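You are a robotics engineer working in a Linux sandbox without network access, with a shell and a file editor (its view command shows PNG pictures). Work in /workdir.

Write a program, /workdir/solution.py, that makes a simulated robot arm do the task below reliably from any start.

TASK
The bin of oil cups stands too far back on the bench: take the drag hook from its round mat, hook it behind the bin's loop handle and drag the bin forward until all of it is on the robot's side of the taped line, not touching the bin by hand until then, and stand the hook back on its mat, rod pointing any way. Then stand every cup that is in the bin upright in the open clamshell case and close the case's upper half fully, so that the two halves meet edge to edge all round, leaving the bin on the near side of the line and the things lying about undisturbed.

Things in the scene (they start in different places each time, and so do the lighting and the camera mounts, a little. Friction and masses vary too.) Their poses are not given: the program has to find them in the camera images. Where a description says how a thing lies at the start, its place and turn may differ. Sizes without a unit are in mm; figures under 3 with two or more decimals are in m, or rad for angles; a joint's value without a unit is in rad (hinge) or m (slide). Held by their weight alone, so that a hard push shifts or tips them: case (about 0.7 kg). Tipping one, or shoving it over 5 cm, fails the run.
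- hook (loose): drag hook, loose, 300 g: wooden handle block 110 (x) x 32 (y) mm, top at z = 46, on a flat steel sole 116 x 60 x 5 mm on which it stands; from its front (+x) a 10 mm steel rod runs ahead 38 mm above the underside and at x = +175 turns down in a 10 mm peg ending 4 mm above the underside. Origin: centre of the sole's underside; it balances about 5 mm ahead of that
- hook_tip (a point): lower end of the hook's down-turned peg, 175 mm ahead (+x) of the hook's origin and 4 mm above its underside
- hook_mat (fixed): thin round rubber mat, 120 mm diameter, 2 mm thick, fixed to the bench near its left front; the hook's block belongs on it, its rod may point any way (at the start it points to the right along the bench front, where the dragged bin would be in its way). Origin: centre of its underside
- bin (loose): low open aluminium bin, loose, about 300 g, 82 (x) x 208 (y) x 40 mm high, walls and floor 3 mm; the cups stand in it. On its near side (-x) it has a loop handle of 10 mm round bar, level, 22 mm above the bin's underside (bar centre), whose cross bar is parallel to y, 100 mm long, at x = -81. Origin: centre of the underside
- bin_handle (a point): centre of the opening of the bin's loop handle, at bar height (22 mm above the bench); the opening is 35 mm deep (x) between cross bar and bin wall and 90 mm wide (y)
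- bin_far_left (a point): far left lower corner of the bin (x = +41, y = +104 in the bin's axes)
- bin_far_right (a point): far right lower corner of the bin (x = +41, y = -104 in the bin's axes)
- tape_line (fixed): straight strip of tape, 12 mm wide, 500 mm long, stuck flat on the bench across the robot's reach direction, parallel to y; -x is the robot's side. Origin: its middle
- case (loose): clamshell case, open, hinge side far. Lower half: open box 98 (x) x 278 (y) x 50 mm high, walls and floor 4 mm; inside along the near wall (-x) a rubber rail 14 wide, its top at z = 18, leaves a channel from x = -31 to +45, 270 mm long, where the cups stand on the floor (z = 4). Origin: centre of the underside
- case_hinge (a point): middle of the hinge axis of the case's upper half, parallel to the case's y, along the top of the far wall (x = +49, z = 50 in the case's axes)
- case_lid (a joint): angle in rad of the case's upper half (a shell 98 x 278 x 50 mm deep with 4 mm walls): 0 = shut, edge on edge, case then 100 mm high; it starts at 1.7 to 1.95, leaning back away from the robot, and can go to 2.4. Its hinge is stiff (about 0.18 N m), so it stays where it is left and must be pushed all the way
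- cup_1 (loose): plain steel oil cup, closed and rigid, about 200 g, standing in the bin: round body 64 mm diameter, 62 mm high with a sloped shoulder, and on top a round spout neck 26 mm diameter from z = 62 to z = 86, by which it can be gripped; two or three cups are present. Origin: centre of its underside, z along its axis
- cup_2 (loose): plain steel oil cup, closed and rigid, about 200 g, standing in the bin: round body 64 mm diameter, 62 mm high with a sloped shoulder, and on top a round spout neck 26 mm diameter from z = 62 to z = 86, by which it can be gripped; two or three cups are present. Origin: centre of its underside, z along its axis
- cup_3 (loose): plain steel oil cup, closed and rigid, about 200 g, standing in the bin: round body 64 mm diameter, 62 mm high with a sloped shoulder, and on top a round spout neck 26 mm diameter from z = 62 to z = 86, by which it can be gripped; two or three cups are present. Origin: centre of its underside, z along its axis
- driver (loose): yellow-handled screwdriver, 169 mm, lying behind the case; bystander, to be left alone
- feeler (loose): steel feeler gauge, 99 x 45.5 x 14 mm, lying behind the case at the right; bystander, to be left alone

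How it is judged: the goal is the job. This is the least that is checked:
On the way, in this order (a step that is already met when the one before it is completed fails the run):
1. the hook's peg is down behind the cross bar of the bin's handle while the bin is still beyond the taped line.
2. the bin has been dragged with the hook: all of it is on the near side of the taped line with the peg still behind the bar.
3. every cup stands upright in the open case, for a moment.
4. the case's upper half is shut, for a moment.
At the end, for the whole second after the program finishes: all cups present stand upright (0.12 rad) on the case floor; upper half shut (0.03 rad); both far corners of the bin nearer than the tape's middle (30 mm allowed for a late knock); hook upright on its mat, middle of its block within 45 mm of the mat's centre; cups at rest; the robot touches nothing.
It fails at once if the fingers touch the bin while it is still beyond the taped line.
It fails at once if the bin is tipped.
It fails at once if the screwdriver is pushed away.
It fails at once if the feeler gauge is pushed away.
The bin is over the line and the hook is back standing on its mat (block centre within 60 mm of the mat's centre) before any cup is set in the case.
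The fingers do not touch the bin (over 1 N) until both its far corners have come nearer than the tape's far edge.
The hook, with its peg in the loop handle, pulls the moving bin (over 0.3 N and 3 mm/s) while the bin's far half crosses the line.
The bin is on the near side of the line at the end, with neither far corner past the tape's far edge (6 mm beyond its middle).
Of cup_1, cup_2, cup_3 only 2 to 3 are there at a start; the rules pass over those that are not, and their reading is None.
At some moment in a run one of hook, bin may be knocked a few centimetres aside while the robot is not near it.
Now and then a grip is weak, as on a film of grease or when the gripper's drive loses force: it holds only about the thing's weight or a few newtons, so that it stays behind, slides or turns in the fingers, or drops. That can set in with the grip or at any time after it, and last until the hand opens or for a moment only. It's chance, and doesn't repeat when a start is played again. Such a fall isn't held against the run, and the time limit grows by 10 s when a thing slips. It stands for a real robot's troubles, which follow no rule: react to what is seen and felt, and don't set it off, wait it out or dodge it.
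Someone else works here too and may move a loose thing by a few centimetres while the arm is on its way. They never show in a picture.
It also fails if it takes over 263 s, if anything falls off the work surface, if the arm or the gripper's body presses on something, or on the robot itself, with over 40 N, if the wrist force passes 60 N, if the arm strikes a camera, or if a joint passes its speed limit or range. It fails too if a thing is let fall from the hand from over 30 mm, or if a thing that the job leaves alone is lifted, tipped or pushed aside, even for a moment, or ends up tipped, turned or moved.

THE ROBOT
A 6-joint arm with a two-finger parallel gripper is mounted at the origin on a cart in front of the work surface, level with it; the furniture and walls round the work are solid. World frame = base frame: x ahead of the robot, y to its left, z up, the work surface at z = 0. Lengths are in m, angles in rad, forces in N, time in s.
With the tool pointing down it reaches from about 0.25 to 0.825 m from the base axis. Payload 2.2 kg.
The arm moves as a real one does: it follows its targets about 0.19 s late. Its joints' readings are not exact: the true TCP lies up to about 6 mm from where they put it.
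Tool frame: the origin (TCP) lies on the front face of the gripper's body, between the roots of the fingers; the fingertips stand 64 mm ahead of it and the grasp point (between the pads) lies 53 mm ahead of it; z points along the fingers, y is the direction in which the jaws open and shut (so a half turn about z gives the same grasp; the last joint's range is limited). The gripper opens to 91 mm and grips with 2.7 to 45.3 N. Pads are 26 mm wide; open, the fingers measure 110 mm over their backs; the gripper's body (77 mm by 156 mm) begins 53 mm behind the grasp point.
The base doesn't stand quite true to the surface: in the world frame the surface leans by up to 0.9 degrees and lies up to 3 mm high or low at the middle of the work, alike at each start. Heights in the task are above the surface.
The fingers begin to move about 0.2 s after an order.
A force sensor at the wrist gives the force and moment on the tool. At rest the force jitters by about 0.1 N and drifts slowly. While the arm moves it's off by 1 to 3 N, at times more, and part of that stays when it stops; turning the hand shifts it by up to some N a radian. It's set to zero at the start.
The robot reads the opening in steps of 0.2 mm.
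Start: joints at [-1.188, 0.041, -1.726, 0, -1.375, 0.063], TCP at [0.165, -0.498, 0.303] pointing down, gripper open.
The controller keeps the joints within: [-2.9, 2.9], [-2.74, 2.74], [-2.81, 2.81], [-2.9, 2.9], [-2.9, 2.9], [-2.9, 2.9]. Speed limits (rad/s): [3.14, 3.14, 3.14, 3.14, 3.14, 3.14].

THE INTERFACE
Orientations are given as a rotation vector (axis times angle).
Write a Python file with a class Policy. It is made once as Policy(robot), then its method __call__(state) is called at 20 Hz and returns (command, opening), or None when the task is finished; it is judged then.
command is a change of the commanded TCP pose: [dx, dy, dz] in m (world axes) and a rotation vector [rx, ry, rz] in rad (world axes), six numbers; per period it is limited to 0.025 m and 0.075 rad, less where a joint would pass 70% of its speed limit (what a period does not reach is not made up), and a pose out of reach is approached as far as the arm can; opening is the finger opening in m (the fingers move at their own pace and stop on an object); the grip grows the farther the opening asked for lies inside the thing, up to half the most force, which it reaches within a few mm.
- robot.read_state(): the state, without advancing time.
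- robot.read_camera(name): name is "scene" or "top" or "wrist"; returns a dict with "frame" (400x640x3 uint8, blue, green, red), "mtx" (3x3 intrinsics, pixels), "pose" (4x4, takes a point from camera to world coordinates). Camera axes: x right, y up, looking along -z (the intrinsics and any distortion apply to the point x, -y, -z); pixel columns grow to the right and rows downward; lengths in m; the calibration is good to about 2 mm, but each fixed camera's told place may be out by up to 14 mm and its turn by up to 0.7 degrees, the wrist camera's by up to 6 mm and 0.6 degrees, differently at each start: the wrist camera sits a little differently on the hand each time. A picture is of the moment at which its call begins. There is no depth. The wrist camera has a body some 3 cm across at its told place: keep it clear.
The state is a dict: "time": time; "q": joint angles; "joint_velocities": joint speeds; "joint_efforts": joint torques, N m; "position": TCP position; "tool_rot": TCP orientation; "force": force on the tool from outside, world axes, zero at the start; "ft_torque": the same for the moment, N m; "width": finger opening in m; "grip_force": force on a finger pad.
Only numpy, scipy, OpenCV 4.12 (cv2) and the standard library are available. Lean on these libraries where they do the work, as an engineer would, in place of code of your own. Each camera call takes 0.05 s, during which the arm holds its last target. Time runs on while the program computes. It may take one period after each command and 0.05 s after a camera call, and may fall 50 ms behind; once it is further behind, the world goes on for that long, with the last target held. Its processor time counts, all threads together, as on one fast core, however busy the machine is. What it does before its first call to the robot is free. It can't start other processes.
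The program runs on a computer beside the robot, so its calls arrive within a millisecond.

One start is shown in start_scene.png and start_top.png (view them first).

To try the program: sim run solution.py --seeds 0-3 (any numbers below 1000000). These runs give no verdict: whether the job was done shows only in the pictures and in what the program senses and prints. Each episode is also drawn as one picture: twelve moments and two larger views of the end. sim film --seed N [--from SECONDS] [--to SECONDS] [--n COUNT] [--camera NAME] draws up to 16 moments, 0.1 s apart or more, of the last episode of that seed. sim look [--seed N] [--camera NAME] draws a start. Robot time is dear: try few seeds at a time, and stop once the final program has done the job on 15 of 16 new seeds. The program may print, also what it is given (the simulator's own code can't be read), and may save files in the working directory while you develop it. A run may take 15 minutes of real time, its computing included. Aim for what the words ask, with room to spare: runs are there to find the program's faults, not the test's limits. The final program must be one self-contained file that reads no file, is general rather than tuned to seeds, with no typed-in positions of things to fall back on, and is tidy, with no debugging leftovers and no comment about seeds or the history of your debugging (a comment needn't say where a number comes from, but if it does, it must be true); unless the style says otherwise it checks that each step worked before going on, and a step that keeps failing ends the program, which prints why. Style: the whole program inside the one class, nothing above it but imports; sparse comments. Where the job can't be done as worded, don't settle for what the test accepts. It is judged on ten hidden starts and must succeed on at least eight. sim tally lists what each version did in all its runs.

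View /workdir/start_scene.png

View /workdir/start_top.png

```bash
cd /workdir; ls -la; sim --help; sim run --help; sim look --help; sim film --help; nproc; python3 -V
```

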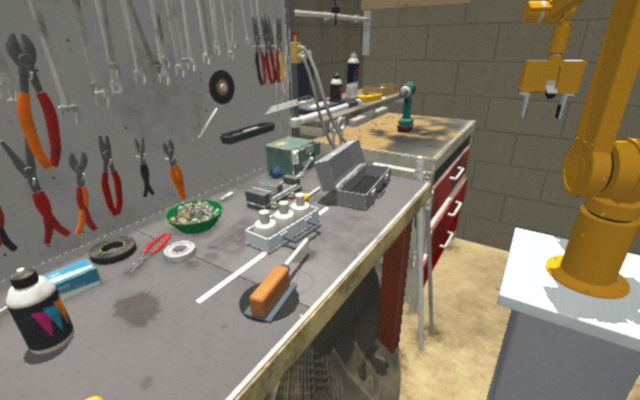

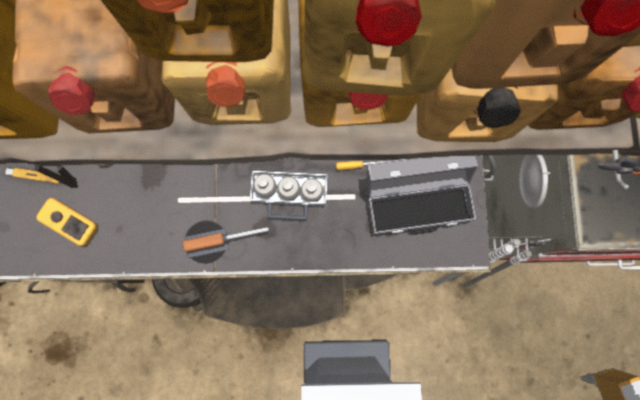

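```text
total 788
drwxr-xr-x  3 agent agent   4096 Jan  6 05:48 .
drwxr-xr-x 23 root  root    4096 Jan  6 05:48 ..
drwxr-xr-x  2 agent agent   4096 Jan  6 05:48 pics
-rw-r--r--  1 agent agent 411376 Jan  1  1970 start_scene.png
-rw-r--r--  1 agent agent 380656 Jan  1  1970 start_top.png
usage: sim [-h] {run,look,film,tally} ...

positional arguments:
  {run,look,film,tally}

options:
  -h, --help            show this help message and exit
usage: sim run [-h] [--seeds SEEDS] [--film] program

positional arguments:
  program

options:
  -h, --help     show this help message and exit
  --seeds SEEDS
  --film
usage: sim look [-h] [--seed SEED] [--camera CAMERA]

options:
  -h, --help       show this help message and exit
  --seed SEED
  --camera CAMERA
usage: sim film [-h] [--seed SEED] [--from START] [--to STOP] [--n N]
                [--camera CAMERA]

options:
  -h, --help       show this help message and exit
  --seed SEED
  --from START
  --to STOP
  --n N
  --camera CAMERA
4
Python 3.13.15
```

```bash
cd /workdir; mkdir -p d; cat > probe.py <<'E'
import numpy as np, cv2, pickle, time, os
class Policy:
    def __init__(s, robot):
        s.r=robot
    def __call__(s, st):
        np.set_printoptions(precision=4,suppress=True)
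        print(st)
        D={'st':st}
        for n in ('scene','top','wrist'):
            c=s.r.read_camera(n); D[n]=c
            print(n,c.keys(),c['mtx'],c['pose'])
        k=len([f for f in os.listdir('/workdir/d') if f.startswith('p')])
        pickle.dump(D,open(f'/workdir/d/p{k}.pkl','wb'))
        return None
E
sim run probe.py --seeds 0; ls d pics; sim look --seed 1 --camera top;sim look --seed 1 --camera wrist; python3 -c "import matplotlib, mujoco"; pip list 2>/dev/null
```

```text
seed 0: ran (1.45 s)
  peaks (forces smoothed over 0.04 s; joint_speed as a share of its limit): {'wrist_N': 0.02, 'joint_speed': 0.0}
  printed:
    {'time': 0.0, 'q': array([-1.1884,  0.0416, -1.727 ,  0.0001, -1.3746,  0.0625]), 'joint_velocities': array([ 0.002 , -0.0009, -0.0038, -0.0014, -0.002 ,  0.0002]), 'joint_efforts': array([  0.0568, -19.5145,  12.7988,  -0.4505,  -0.011 ,   0.0022]), 'position': array([ 0.165 , -0.4981,  0.302 ]), 'tool_rot': array([-2.546 ,  1.8388,  0.002 ]), 'force': array([0., 0., 0.]), 'ft_torque': array([-0.    , -0.0005,  0.0003]), 'grip_force': 0.0, 'width': 0.09140000000000001}
    scene dict_keys(['frame', 'mtx', 'pose']) [[343.2552   0.     320.4893]
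     [  0.     343.2552 198.5365]
     [  0.       0.       1.    ]] [[-0.8533  0.2191 -0.4731  0.1481]
     [-0.521  -0.3926  0.7579  0.8032]
     [-0.0196  0.8932  0.4492  0.4938]
     [ 0.      0.      0.      1.    ]]
    top dict_keys(['frame', 'mtx', 'pose']) [[492.2548   0.     320.0685]
     [  0.     492.2548 197.7593]
     [  0.       0.       1.    ]] [[-0.0031  0.9902 -0.1393  0.4668]
     [-1.     -0.0042 -0.0078  0.0891]
     [-0.0083  0.1393  0.9902  1.3654]
     [ 0.      0.      0.      1.    ]]
    wrist dict_keys(['frame', 'mtx', 'pose']) [[281.1454   0.     317.3986]
     [  0.     281.1454 200.2351]
     [  0.       0.       1.    ]] [[-0.9496  0.303   0.0801  0.2048]
     [-0.3134 -0.918  -0.2428 -0.5568]
     [-0.0001 -0.2557  0.9668  0.3873]
     [ 0.      0.      0.      1.    ]]
1 run
d:
p0.pkl

pics:
picture: /workdir/pics/look_1.png
picture: /workdir/pics/look_2.png
Traceback (most recent call last):
  File "<string>", line 1, in <module>
    import matplotlib, mujoco
ModuleNotFoundError: No module named 'matplotlib'
```

View /workdir/pics/look_1.png

View /workdir/pics/look_2.png

```bash
cd /workdir; for s in 2 3 4 5 6 7 8 9; do sim look --seed $s --camera top; done; ls pics; python3 -c "
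import cv2,numpy as np
ims=[cv2.imread(f'pics/look_{i}.png') for i in range(3,11)]
print(ims[0].shape)
ims=[cv2.resize(i[130:300,140:520],None,fx=2.2,fy=2.2,interpolation=cv2.INTER_CUBIC) for i in ims]
cv2.imwrite('d/m.png',np.vstack([np.hstack(ims[i:i+2]) for i in range(0,8,2)]))"
```

View /workdir/d/m.png

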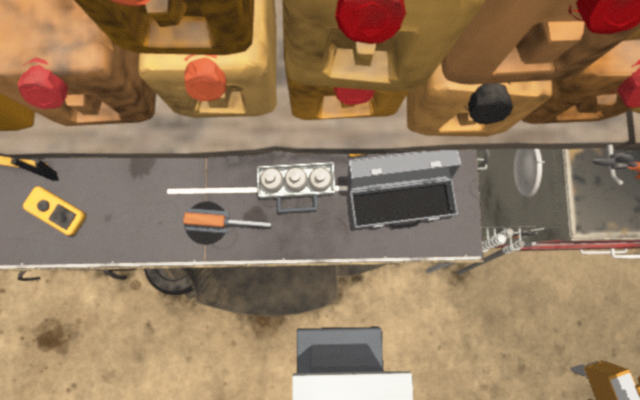

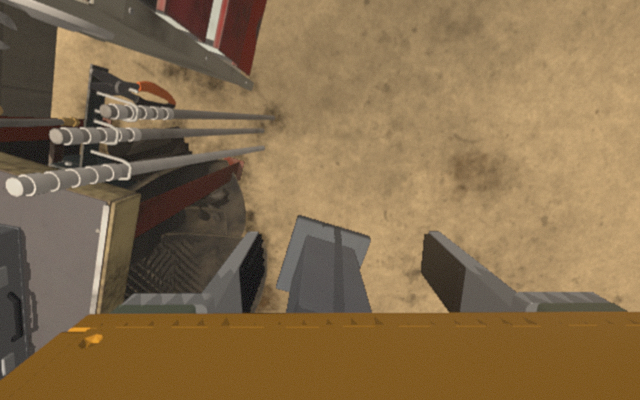

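```text
picture: /workdir/pics/look_3.png
picture: /workdir/pics/look_4.png
picture: /workdir/pics/look_5.png
picture: /workdir/pics/look_6.png
picture: /workdir/pics/look_7.png
picture: /workdir/pics/look_8.png
picture: /workdir/pics/look_9.png
picture: /workdir/pics/look_10.png
look_1.png
look_10.png
look_2.png
look_3.png
look_4.png
look_5.png
look_6.png
look_7.png
look_8.png
look_9.png
(400, 640, 3)
```

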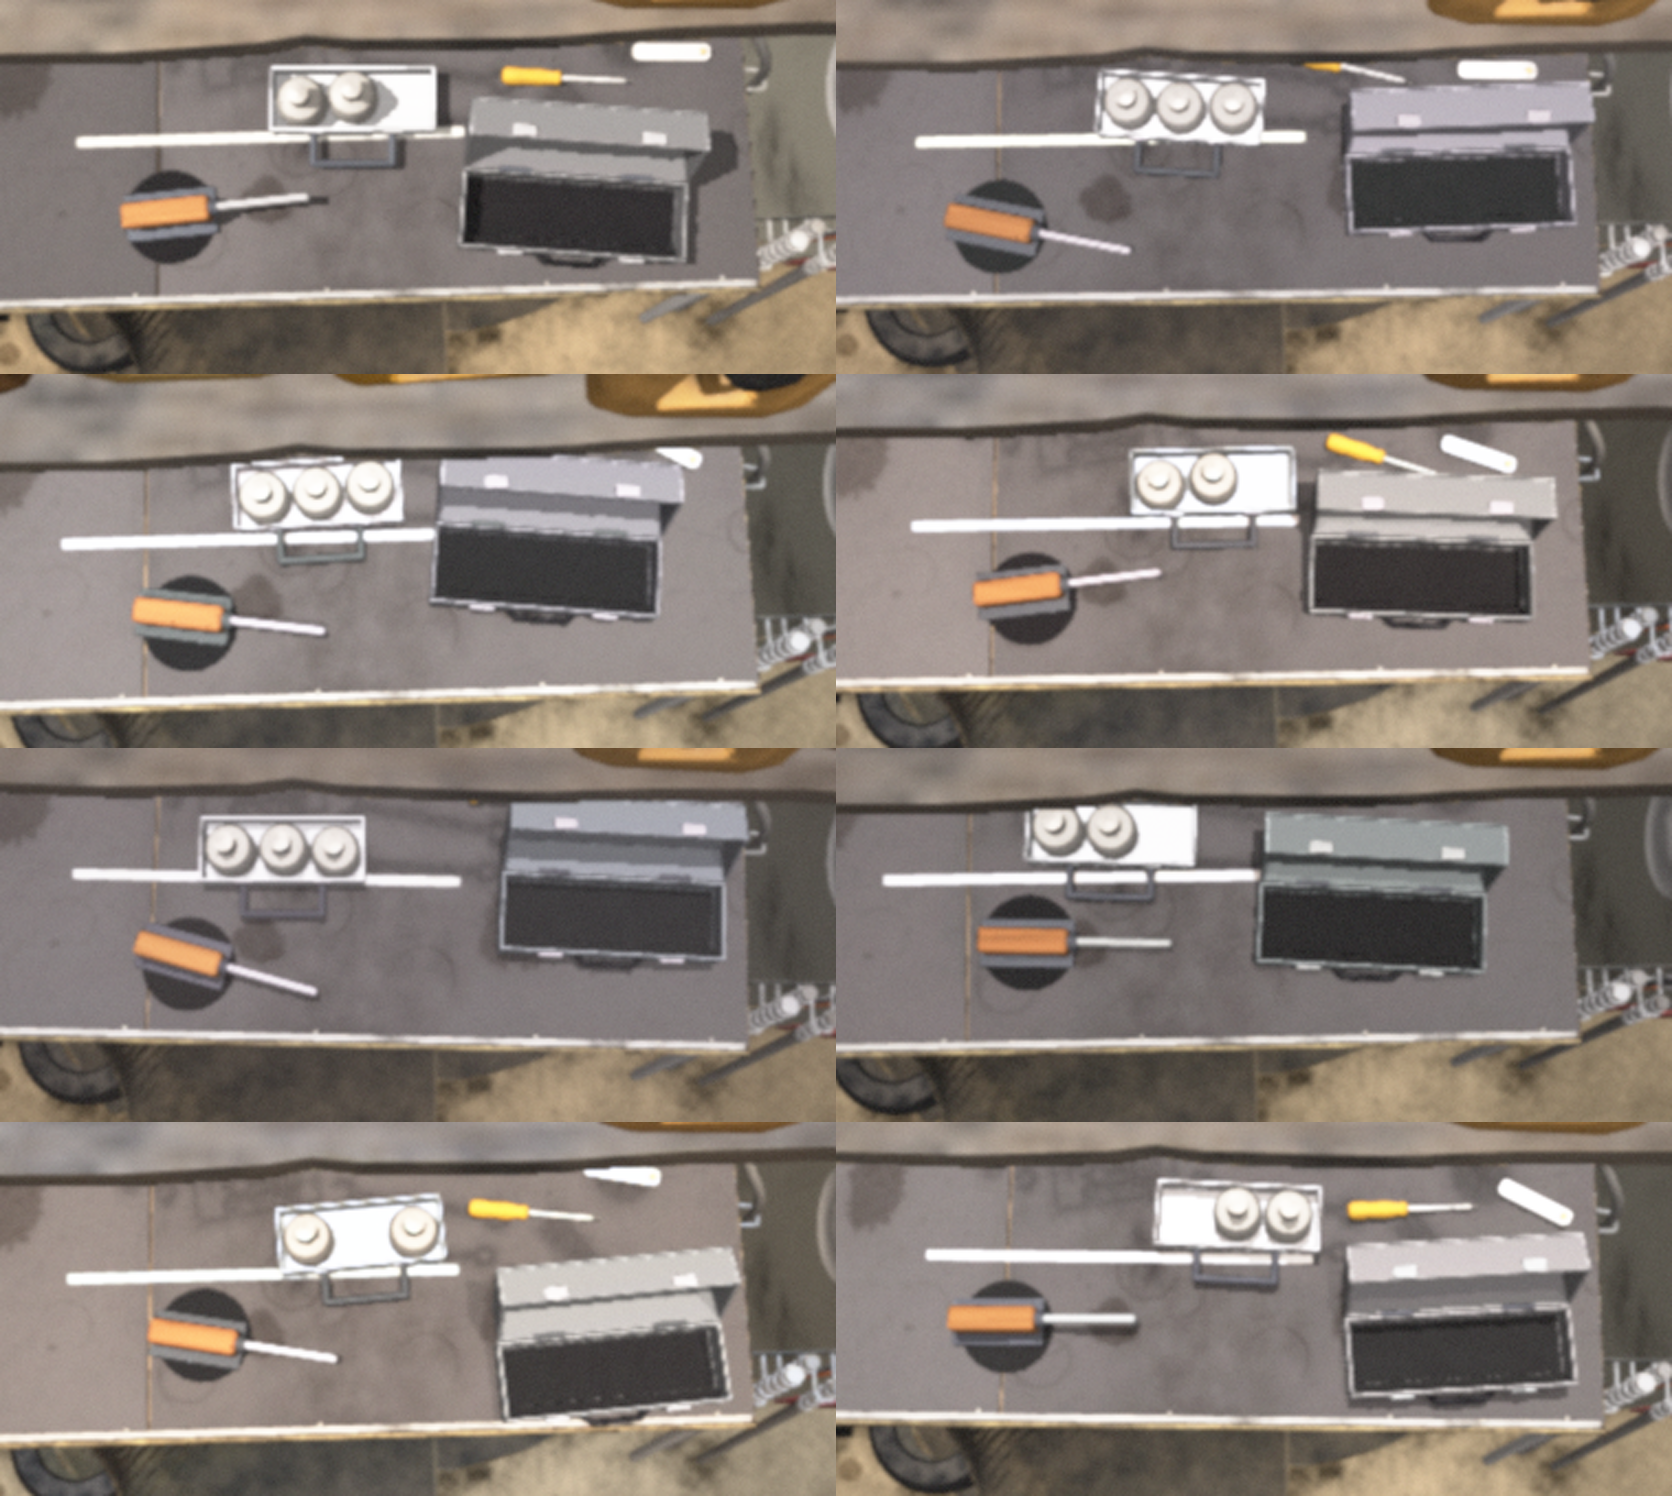

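```bash
cd /workdir; cat > u.py <<'E'
import numpy as np, cv2, pickle
from scipy.spatial.transform import Rotation as Ro
np.set_printoptions(precision=4,suppress=True,linewidth=150)
def ray(c,u,v):
    K=c['mtx'];d=np.array([(u-K[0,2])/K[0,0],-(v-K[1,2])/K[1,1],-1]);return c['pose'][:3,3],c['pose'][:3,:3]@d
def bp(c,u,v,z=0):
    o,d=ray(c,u,v);return o+d*(z-o[2])/d[2]
def pr(c,P):
    P=np.atleast_2d(P);q=(P-c['pose'][:3,3])@c['pose'][:3,:3];K=c['mtx']
    return np.c_[K[0,2]+K[0,0]*q[:,0]/-q[:,2],K[1,2]-K[1,1]*q[:,1]/-q[:,2]]
E
python3 -c "
from u import *
D=pickle.load(open('d/p0.pkl','rb'))
t=D['top'];s=D['scene']
for n,u,v,z in [('tapeL',179,201,0),('tapeR',355,197,0),('mat',205,241,0),('bin',289,188,.04),('case',421,209,.05),('front',300,274,0),('front',480,268,0),('end',487,200,0),('shelf',300,155,0)]: print(n,bp(t,u,v,z))
st=D['st'];T=np.eye(4);T[:3,:3]=Ro.from_rotvec(st['tool_rot']).as_matrix();T[:3,3]=st['position']
print(T);print(np.linalg.inv(T)@D['wrist']['pose'])
for n in ('scene','top'):
  c=D[n];im=cv2.resize(c['frame'],None,fx=2.5,fy=2.5,interpolation=cv2.INTER_CUBIC)
  for x in np.arange(.4,.95,.1):
    for y in np.arange(-.5,.7,.1):
      p=pr(c,[x,y,0])[0]*2.5; cv2.circle(im,tuple(p.astype(int)),2,(0,0,255),-1); 
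      if abs(y)<.01 or abs(y-.5)<.01: cv2.putText(im,f'{x:.1f},{y:.1f}',tuple(p.astype(int)),0,.4,(0,255,255))
  cv2.imwrite(f'd/{n}.png',im)
"
```

View /workdir/d/scene.png

View /workdir/d/top.png

```text
tapeL [0.6514 0.4956 0.    ]
tapeR [0.6607 0.002  0.    ]
mat [0.5392 0.4192 0.    ]
bin [0.6805 0.1842 0.04  ]
case [ 0.6203 -0.1715  0.05  ]
front [0.448  0.1555 0.    ]
front [ 0.4628 -0.3376  0.    ]
end [ 0.6506 -0.3662  0.    ]
shelf [0.7817 0.1564 0.    ]
[[ 0.3144 -0.9493 -0.0005  0.165 ]
 [-0.9493 -0.3144  0.0015 -0.4981]
 [-0.0016 -0.     -1.      0.302 ]
 [ 0.      0.      0.      1.    ]]
[[-0.001   0.9672  0.2541  0.0681]
 [ 1.      0.001   0.0003 -0.0193]
 [ 0.      0.2541 -0.9672 -0.0854]
 [ 0.      0.      0.      1.    ]]
```

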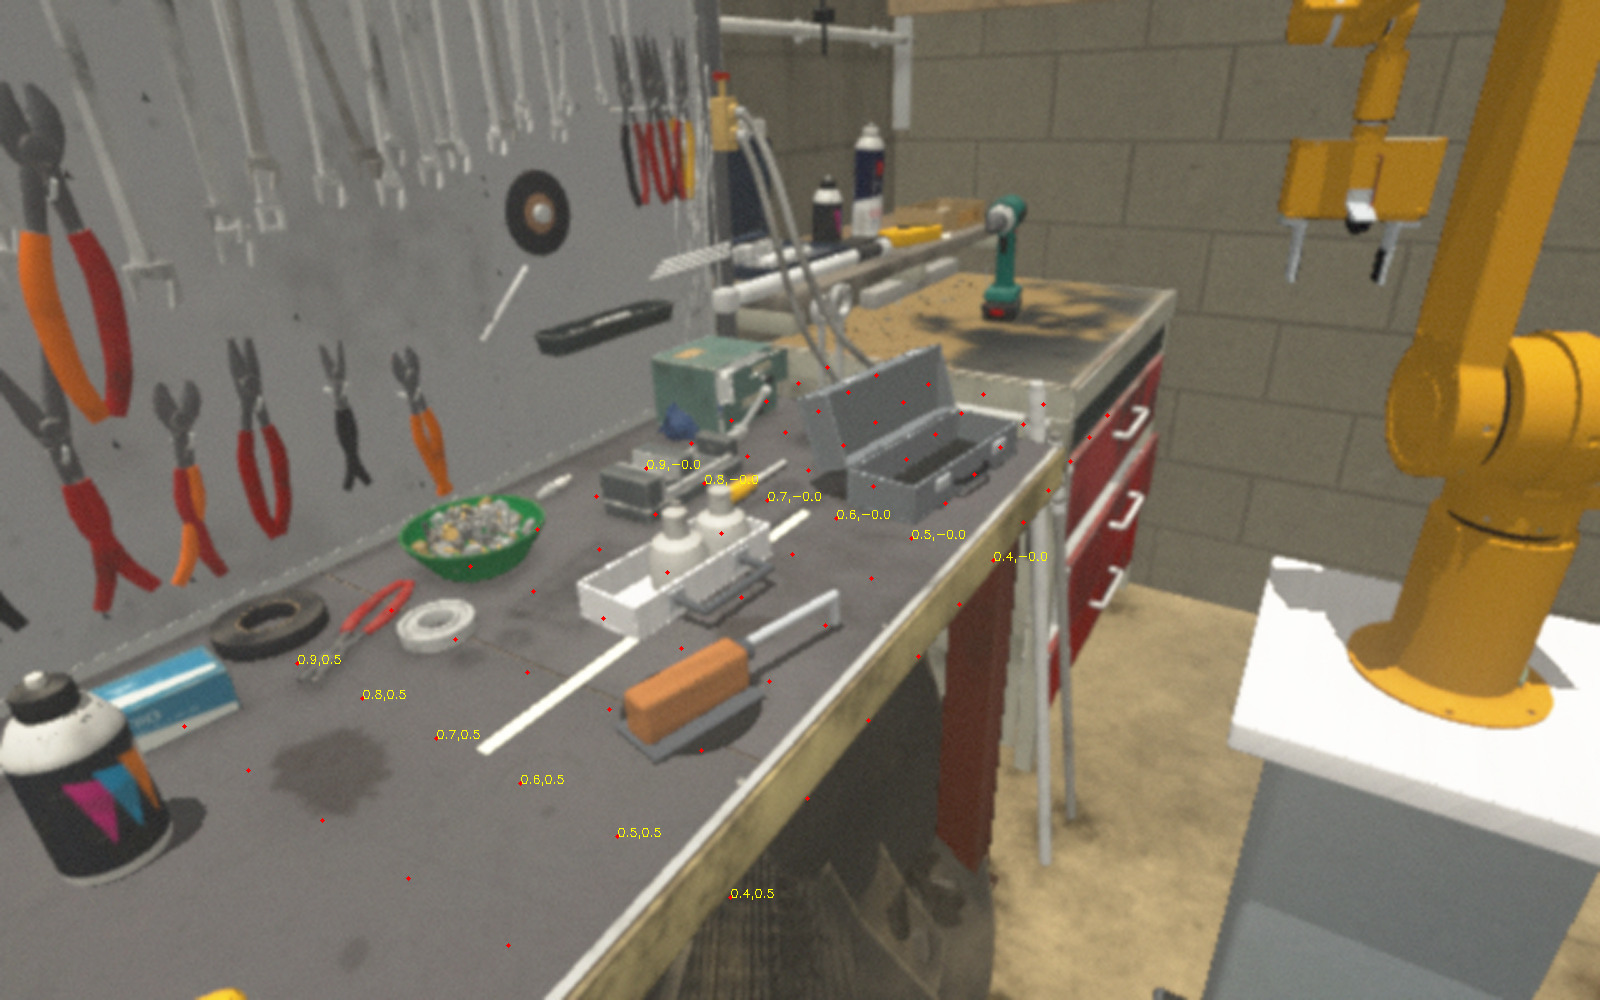

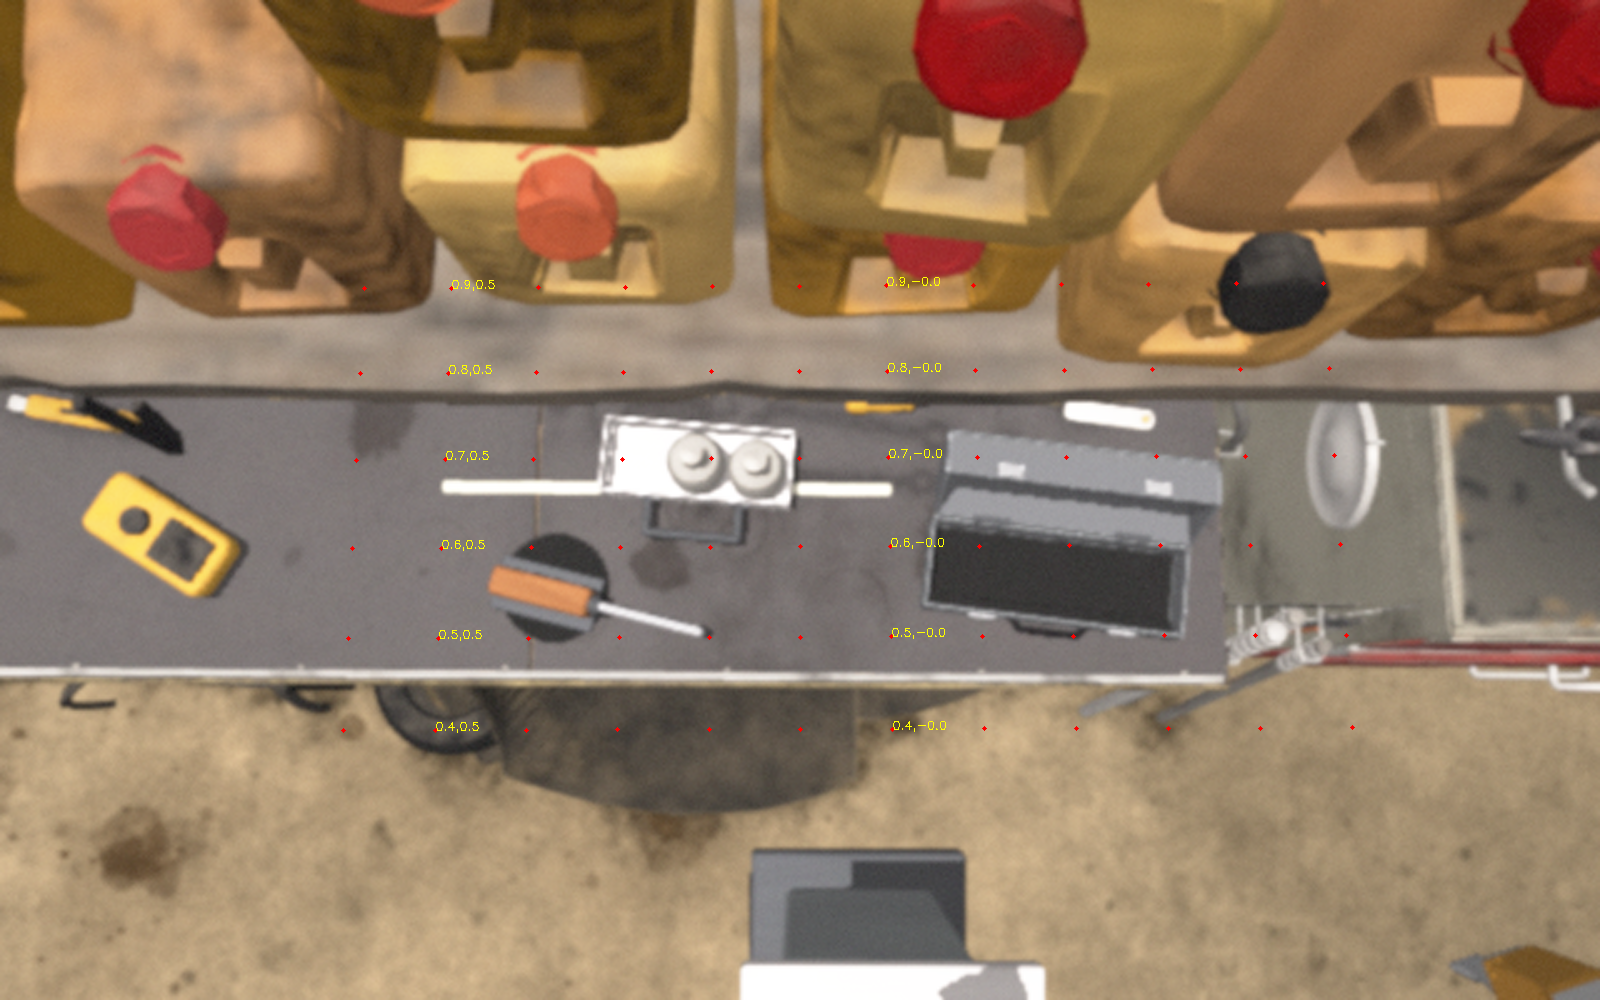

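```bash
cd /workdir; cat > probe.py <<'E'
import numpy as np, cv2, pickle, time, os
from scipy.spatial.transform import Rotation as Ro
def down(yaw): return Ro.from_euler('z',yaw)*Ro.from_euler('x',np.pi)
class Policy:
    def __init__(s, robot):
        s.r=robot; s.g=None; s.log=[]; s.shots=[]; s.w=0.091
    def __call__(s, st):
        s.st=st; s.log.append(st)
        if s.g is None:
            s.p=st['position'].copy(); s.R=Ro.from_rotvec(st['tool_rot']); s.g=s.run()
        st['cmd']=s.p.copy()
        return next(s.g,None)
    def move(s,p,R,v=0.3):
        p0,R0=s.p,s.R; d=np.array(p)-p0; r=(R*R0.inv()).as_rotvec()
        n=int(max(np.linalg.norm(d)/v,np.linalg.norm(r)/0.8,0.3)*20*1.5)
        u=np.linspace(0,1,n+1); u=u*u*(3-2*u)
        for du in np.diff(u):
            s.p=s.p+d*du
            yield np.r_[d*du,r*du],s.w
        s.R=R
    def wait(s,t):
        for _ in range(int(t*20)): yield np.zeros(6),s.w
    def shot(s,names=('wrist',)):
        yield from s.wait(0.6)
        D={'st':s.st}
        for n in names: D[n]=s.r.read_camera(n)
        s.shots.append(D); print(s.st['time'],s.st['position']-s.p,s.st['q'],s.st['force'])
    def run(s):
        np.set_printoptions(precision=4,suppress=True)
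        yield from s.shot(('top','scene','wrist'))
        yield from s.move([0.45,-0.25,0.30],down(0))
        yield from s.move([0.56,-0.19,0.27],down(0))
        yield from s.shot()
        yield from s.move([0.66,0.2,0.24],down(0))
        yield from s.shot()
        yield from s.move([0.55,0.36,0.22],down(0))
        yield from s.shot()
        yield from s.move([0.55,0.36,0.20],down(-1.57))
        yield from s.shot(('top','scene','wrist'))
        k=len([f for f in os.listdir('/workdir/d') if f.startswith('v')])
        pickle.dump((s.shots,s.log),open(f'/workdir/d/v{k}.pkl','wb'))
E
for s in 0 2 7 8; do sim run probe.py --seeds $s; done; python3 -c "
from u import *
for k in range(4):
  S,L=pickle.load(open(f'd/v{k}.pkl','rb'))
  ims=[s['wrist']['frame'] for s in S[1:]]+[S[-1]['top']['frame'],S[-1]['scene']['frame']]
  cv2.imwrite(f'd/m{k}.png',np.vstack([np.hstack(ims[i:i+3]) for i in (0,3)]))
"
```

View /workdir/d/m0.png

View /workdir/d/m2.png

```text
seed 0: ran (13.5 s)
  peaks (forces smoothed over 0.04 s; joint_speed as a share of its limit): {'wrist_N': 0.93, 'joint_speed': 0.26}
  printed:
    0.6 [ 0.  0. -0.] [-1.1883  0.0416 -1.7271  0.0001 -1.3746  0.0627] [-0.0098 -0.104   0.0448]
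    4.25 [-0.0002 -0.0007  0.0011] [-0.2728  0.2241 -1.5869  0.0001 -1.3287 -0.2724] [-1.1366 -0.3155  0.043 ]
    6.9 [ 0.0001 -0.0005  0.0008] [ 0.3412  0.4893 -1.3101  0.0001 -1.3407  0.3418] [-1.2967 -0.6187  0.2314]
    8.5 [ 0.0005 -0.0008  0.0008] [ 0.6285  0.4216 -1.4411 -0.0011 -1.2778  0.6297] [-0.7758 -0.3931  0.0207]
    12.05 [-0.     -0.0001  0.0008] [ 0.6297  0.4383 -1.4595 -0.001  -1.2447  2.2   ] [ 0.2213 -0.0052  0.0376]
seed 0 drawn, picture: /workdir/pics/film_2_0.png
1 run
seed 2: ran (13.5 s)
  peaks (forces smoothed over 0.04 s; joint_speed as a share of its limit): {'wrist_N': 0.93, 'joint_speed': 0.26}
  printed:
    0.6 [-0. -0.  0.] [-1.1884  0.0416 -1.727   0.0001 -1.3746  0.0626] [ 0.0524 -0.0751 -0.196 ]
    4.25 [-0.0002 -0.0007  0.0011] [-0.2729  0.224  -1.587   0.0001 -1.3287 -0.2725] [-0.145   0.0726 -0.0495]
    6.9 [ 0.     -0.0005  0.0009] [ 0.3412  0.4891 -1.3102  0.0002 -1.3406  0.3418] [-0.1433  0.0664 -0.0184]
    8.5 [ 0.0004 -0.0008  0.0009] [ 0.6286  0.4214 -1.4413 -0.001  -1.2778  0.6298] [ 0.1415  0.1196 -0.067 ]
    12.05 [ 0.0001 -0.0003  0.0008] [ 0.6298  0.4382 -1.4596 -0.002  -1.2448  2.2   ] [ 0.1724 -0.23    0.2649]
seed 2 drawn, picture: /workdir/pics/film_3_2.png
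1 run
seed 7: ran (13.5 s)
  peaks (forces smoothed over 0.04 s; joint_speed as a share of its limit): {'wrist_N': 0.93, 'joint_speed': 0.26}
  printed:
    0.6 [ 0.  0. -0.] [-1.1884  0.0416 -1.7271  0.0001 -1.3746  0.0626] [-0.1042  0.0326 -0.0722]
    4.25 [-0.0002 -0.0007  0.0012] [-0.2729  0.2241 -1.5868  0.0001 -1.3287 -0.2725] [-0.5848  0.0354 -0.0981]
    6.9 [ 0.0001 -0.0005  0.0009] [ 0.3411  0.4892 -1.31    0.0001 -1.3406  0.3417] [-0.4406 -0.0062  0.091 ]
    8.5 [ 0.0005 -0.0008  0.0009] [ 0.6285  0.4215 -1.441  -0.0009 -1.2778  0.6297] [-0.2642 -0.1118 -0.1792]
    12.05 [ 0.0001 -0.0003  0.0009] [ 0.6297  0.4383 -1.4595 -0.0019 -1.2447  2.2001] [ 0.1086 -0.1995 -0.029 ]
seed 7 drawn, picture: /workdir/pics/film_4_7.png
1 run
seed 8: ran (13.5 s)
  peaks (forces smoothed over 0.04 s; joint_speed as a share of its limit): {'wrist_N': 0.93, 'joint_speed': 0.26}
  printed:
    0.6 [-0. -0.  0.] [-1.1884  0.0416 -1.7271  0.0001 -1.3746  0.0626] [-0.0406 -0.0041 -0.0482]
    4.25 [-0.0002 -0.0007  0.0012] [-0.2729  0.224  -1.5869  0.0002 -1.3287 -0.2726] [0.8539 0.0247 0.0737]
    6.9 [ 0.0001 -0.0005  0.0009] [ 0.3411  0.4891 -1.3101  0.0001 -1.3407  0.3417] [ 0.8888 -0.1683  0.1461]
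    8.5 [ 0.0005 -0.0008  0.0009] [ 0.6285  0.4215 -1.4412 -0.0011 -1.2778  0.6297] [ 0.8851  0.0763 -0.0154]
    12.05 [-0.     -0.0002  0.0008] [ 0.6297  0.4382 -1.4595 -0.0011 -1.2448  2.1999] [-0.0228  0.1543 -0.0321]
seed 8 drawn, picture: /workdir/pics/film_5_8.png
1 run
```

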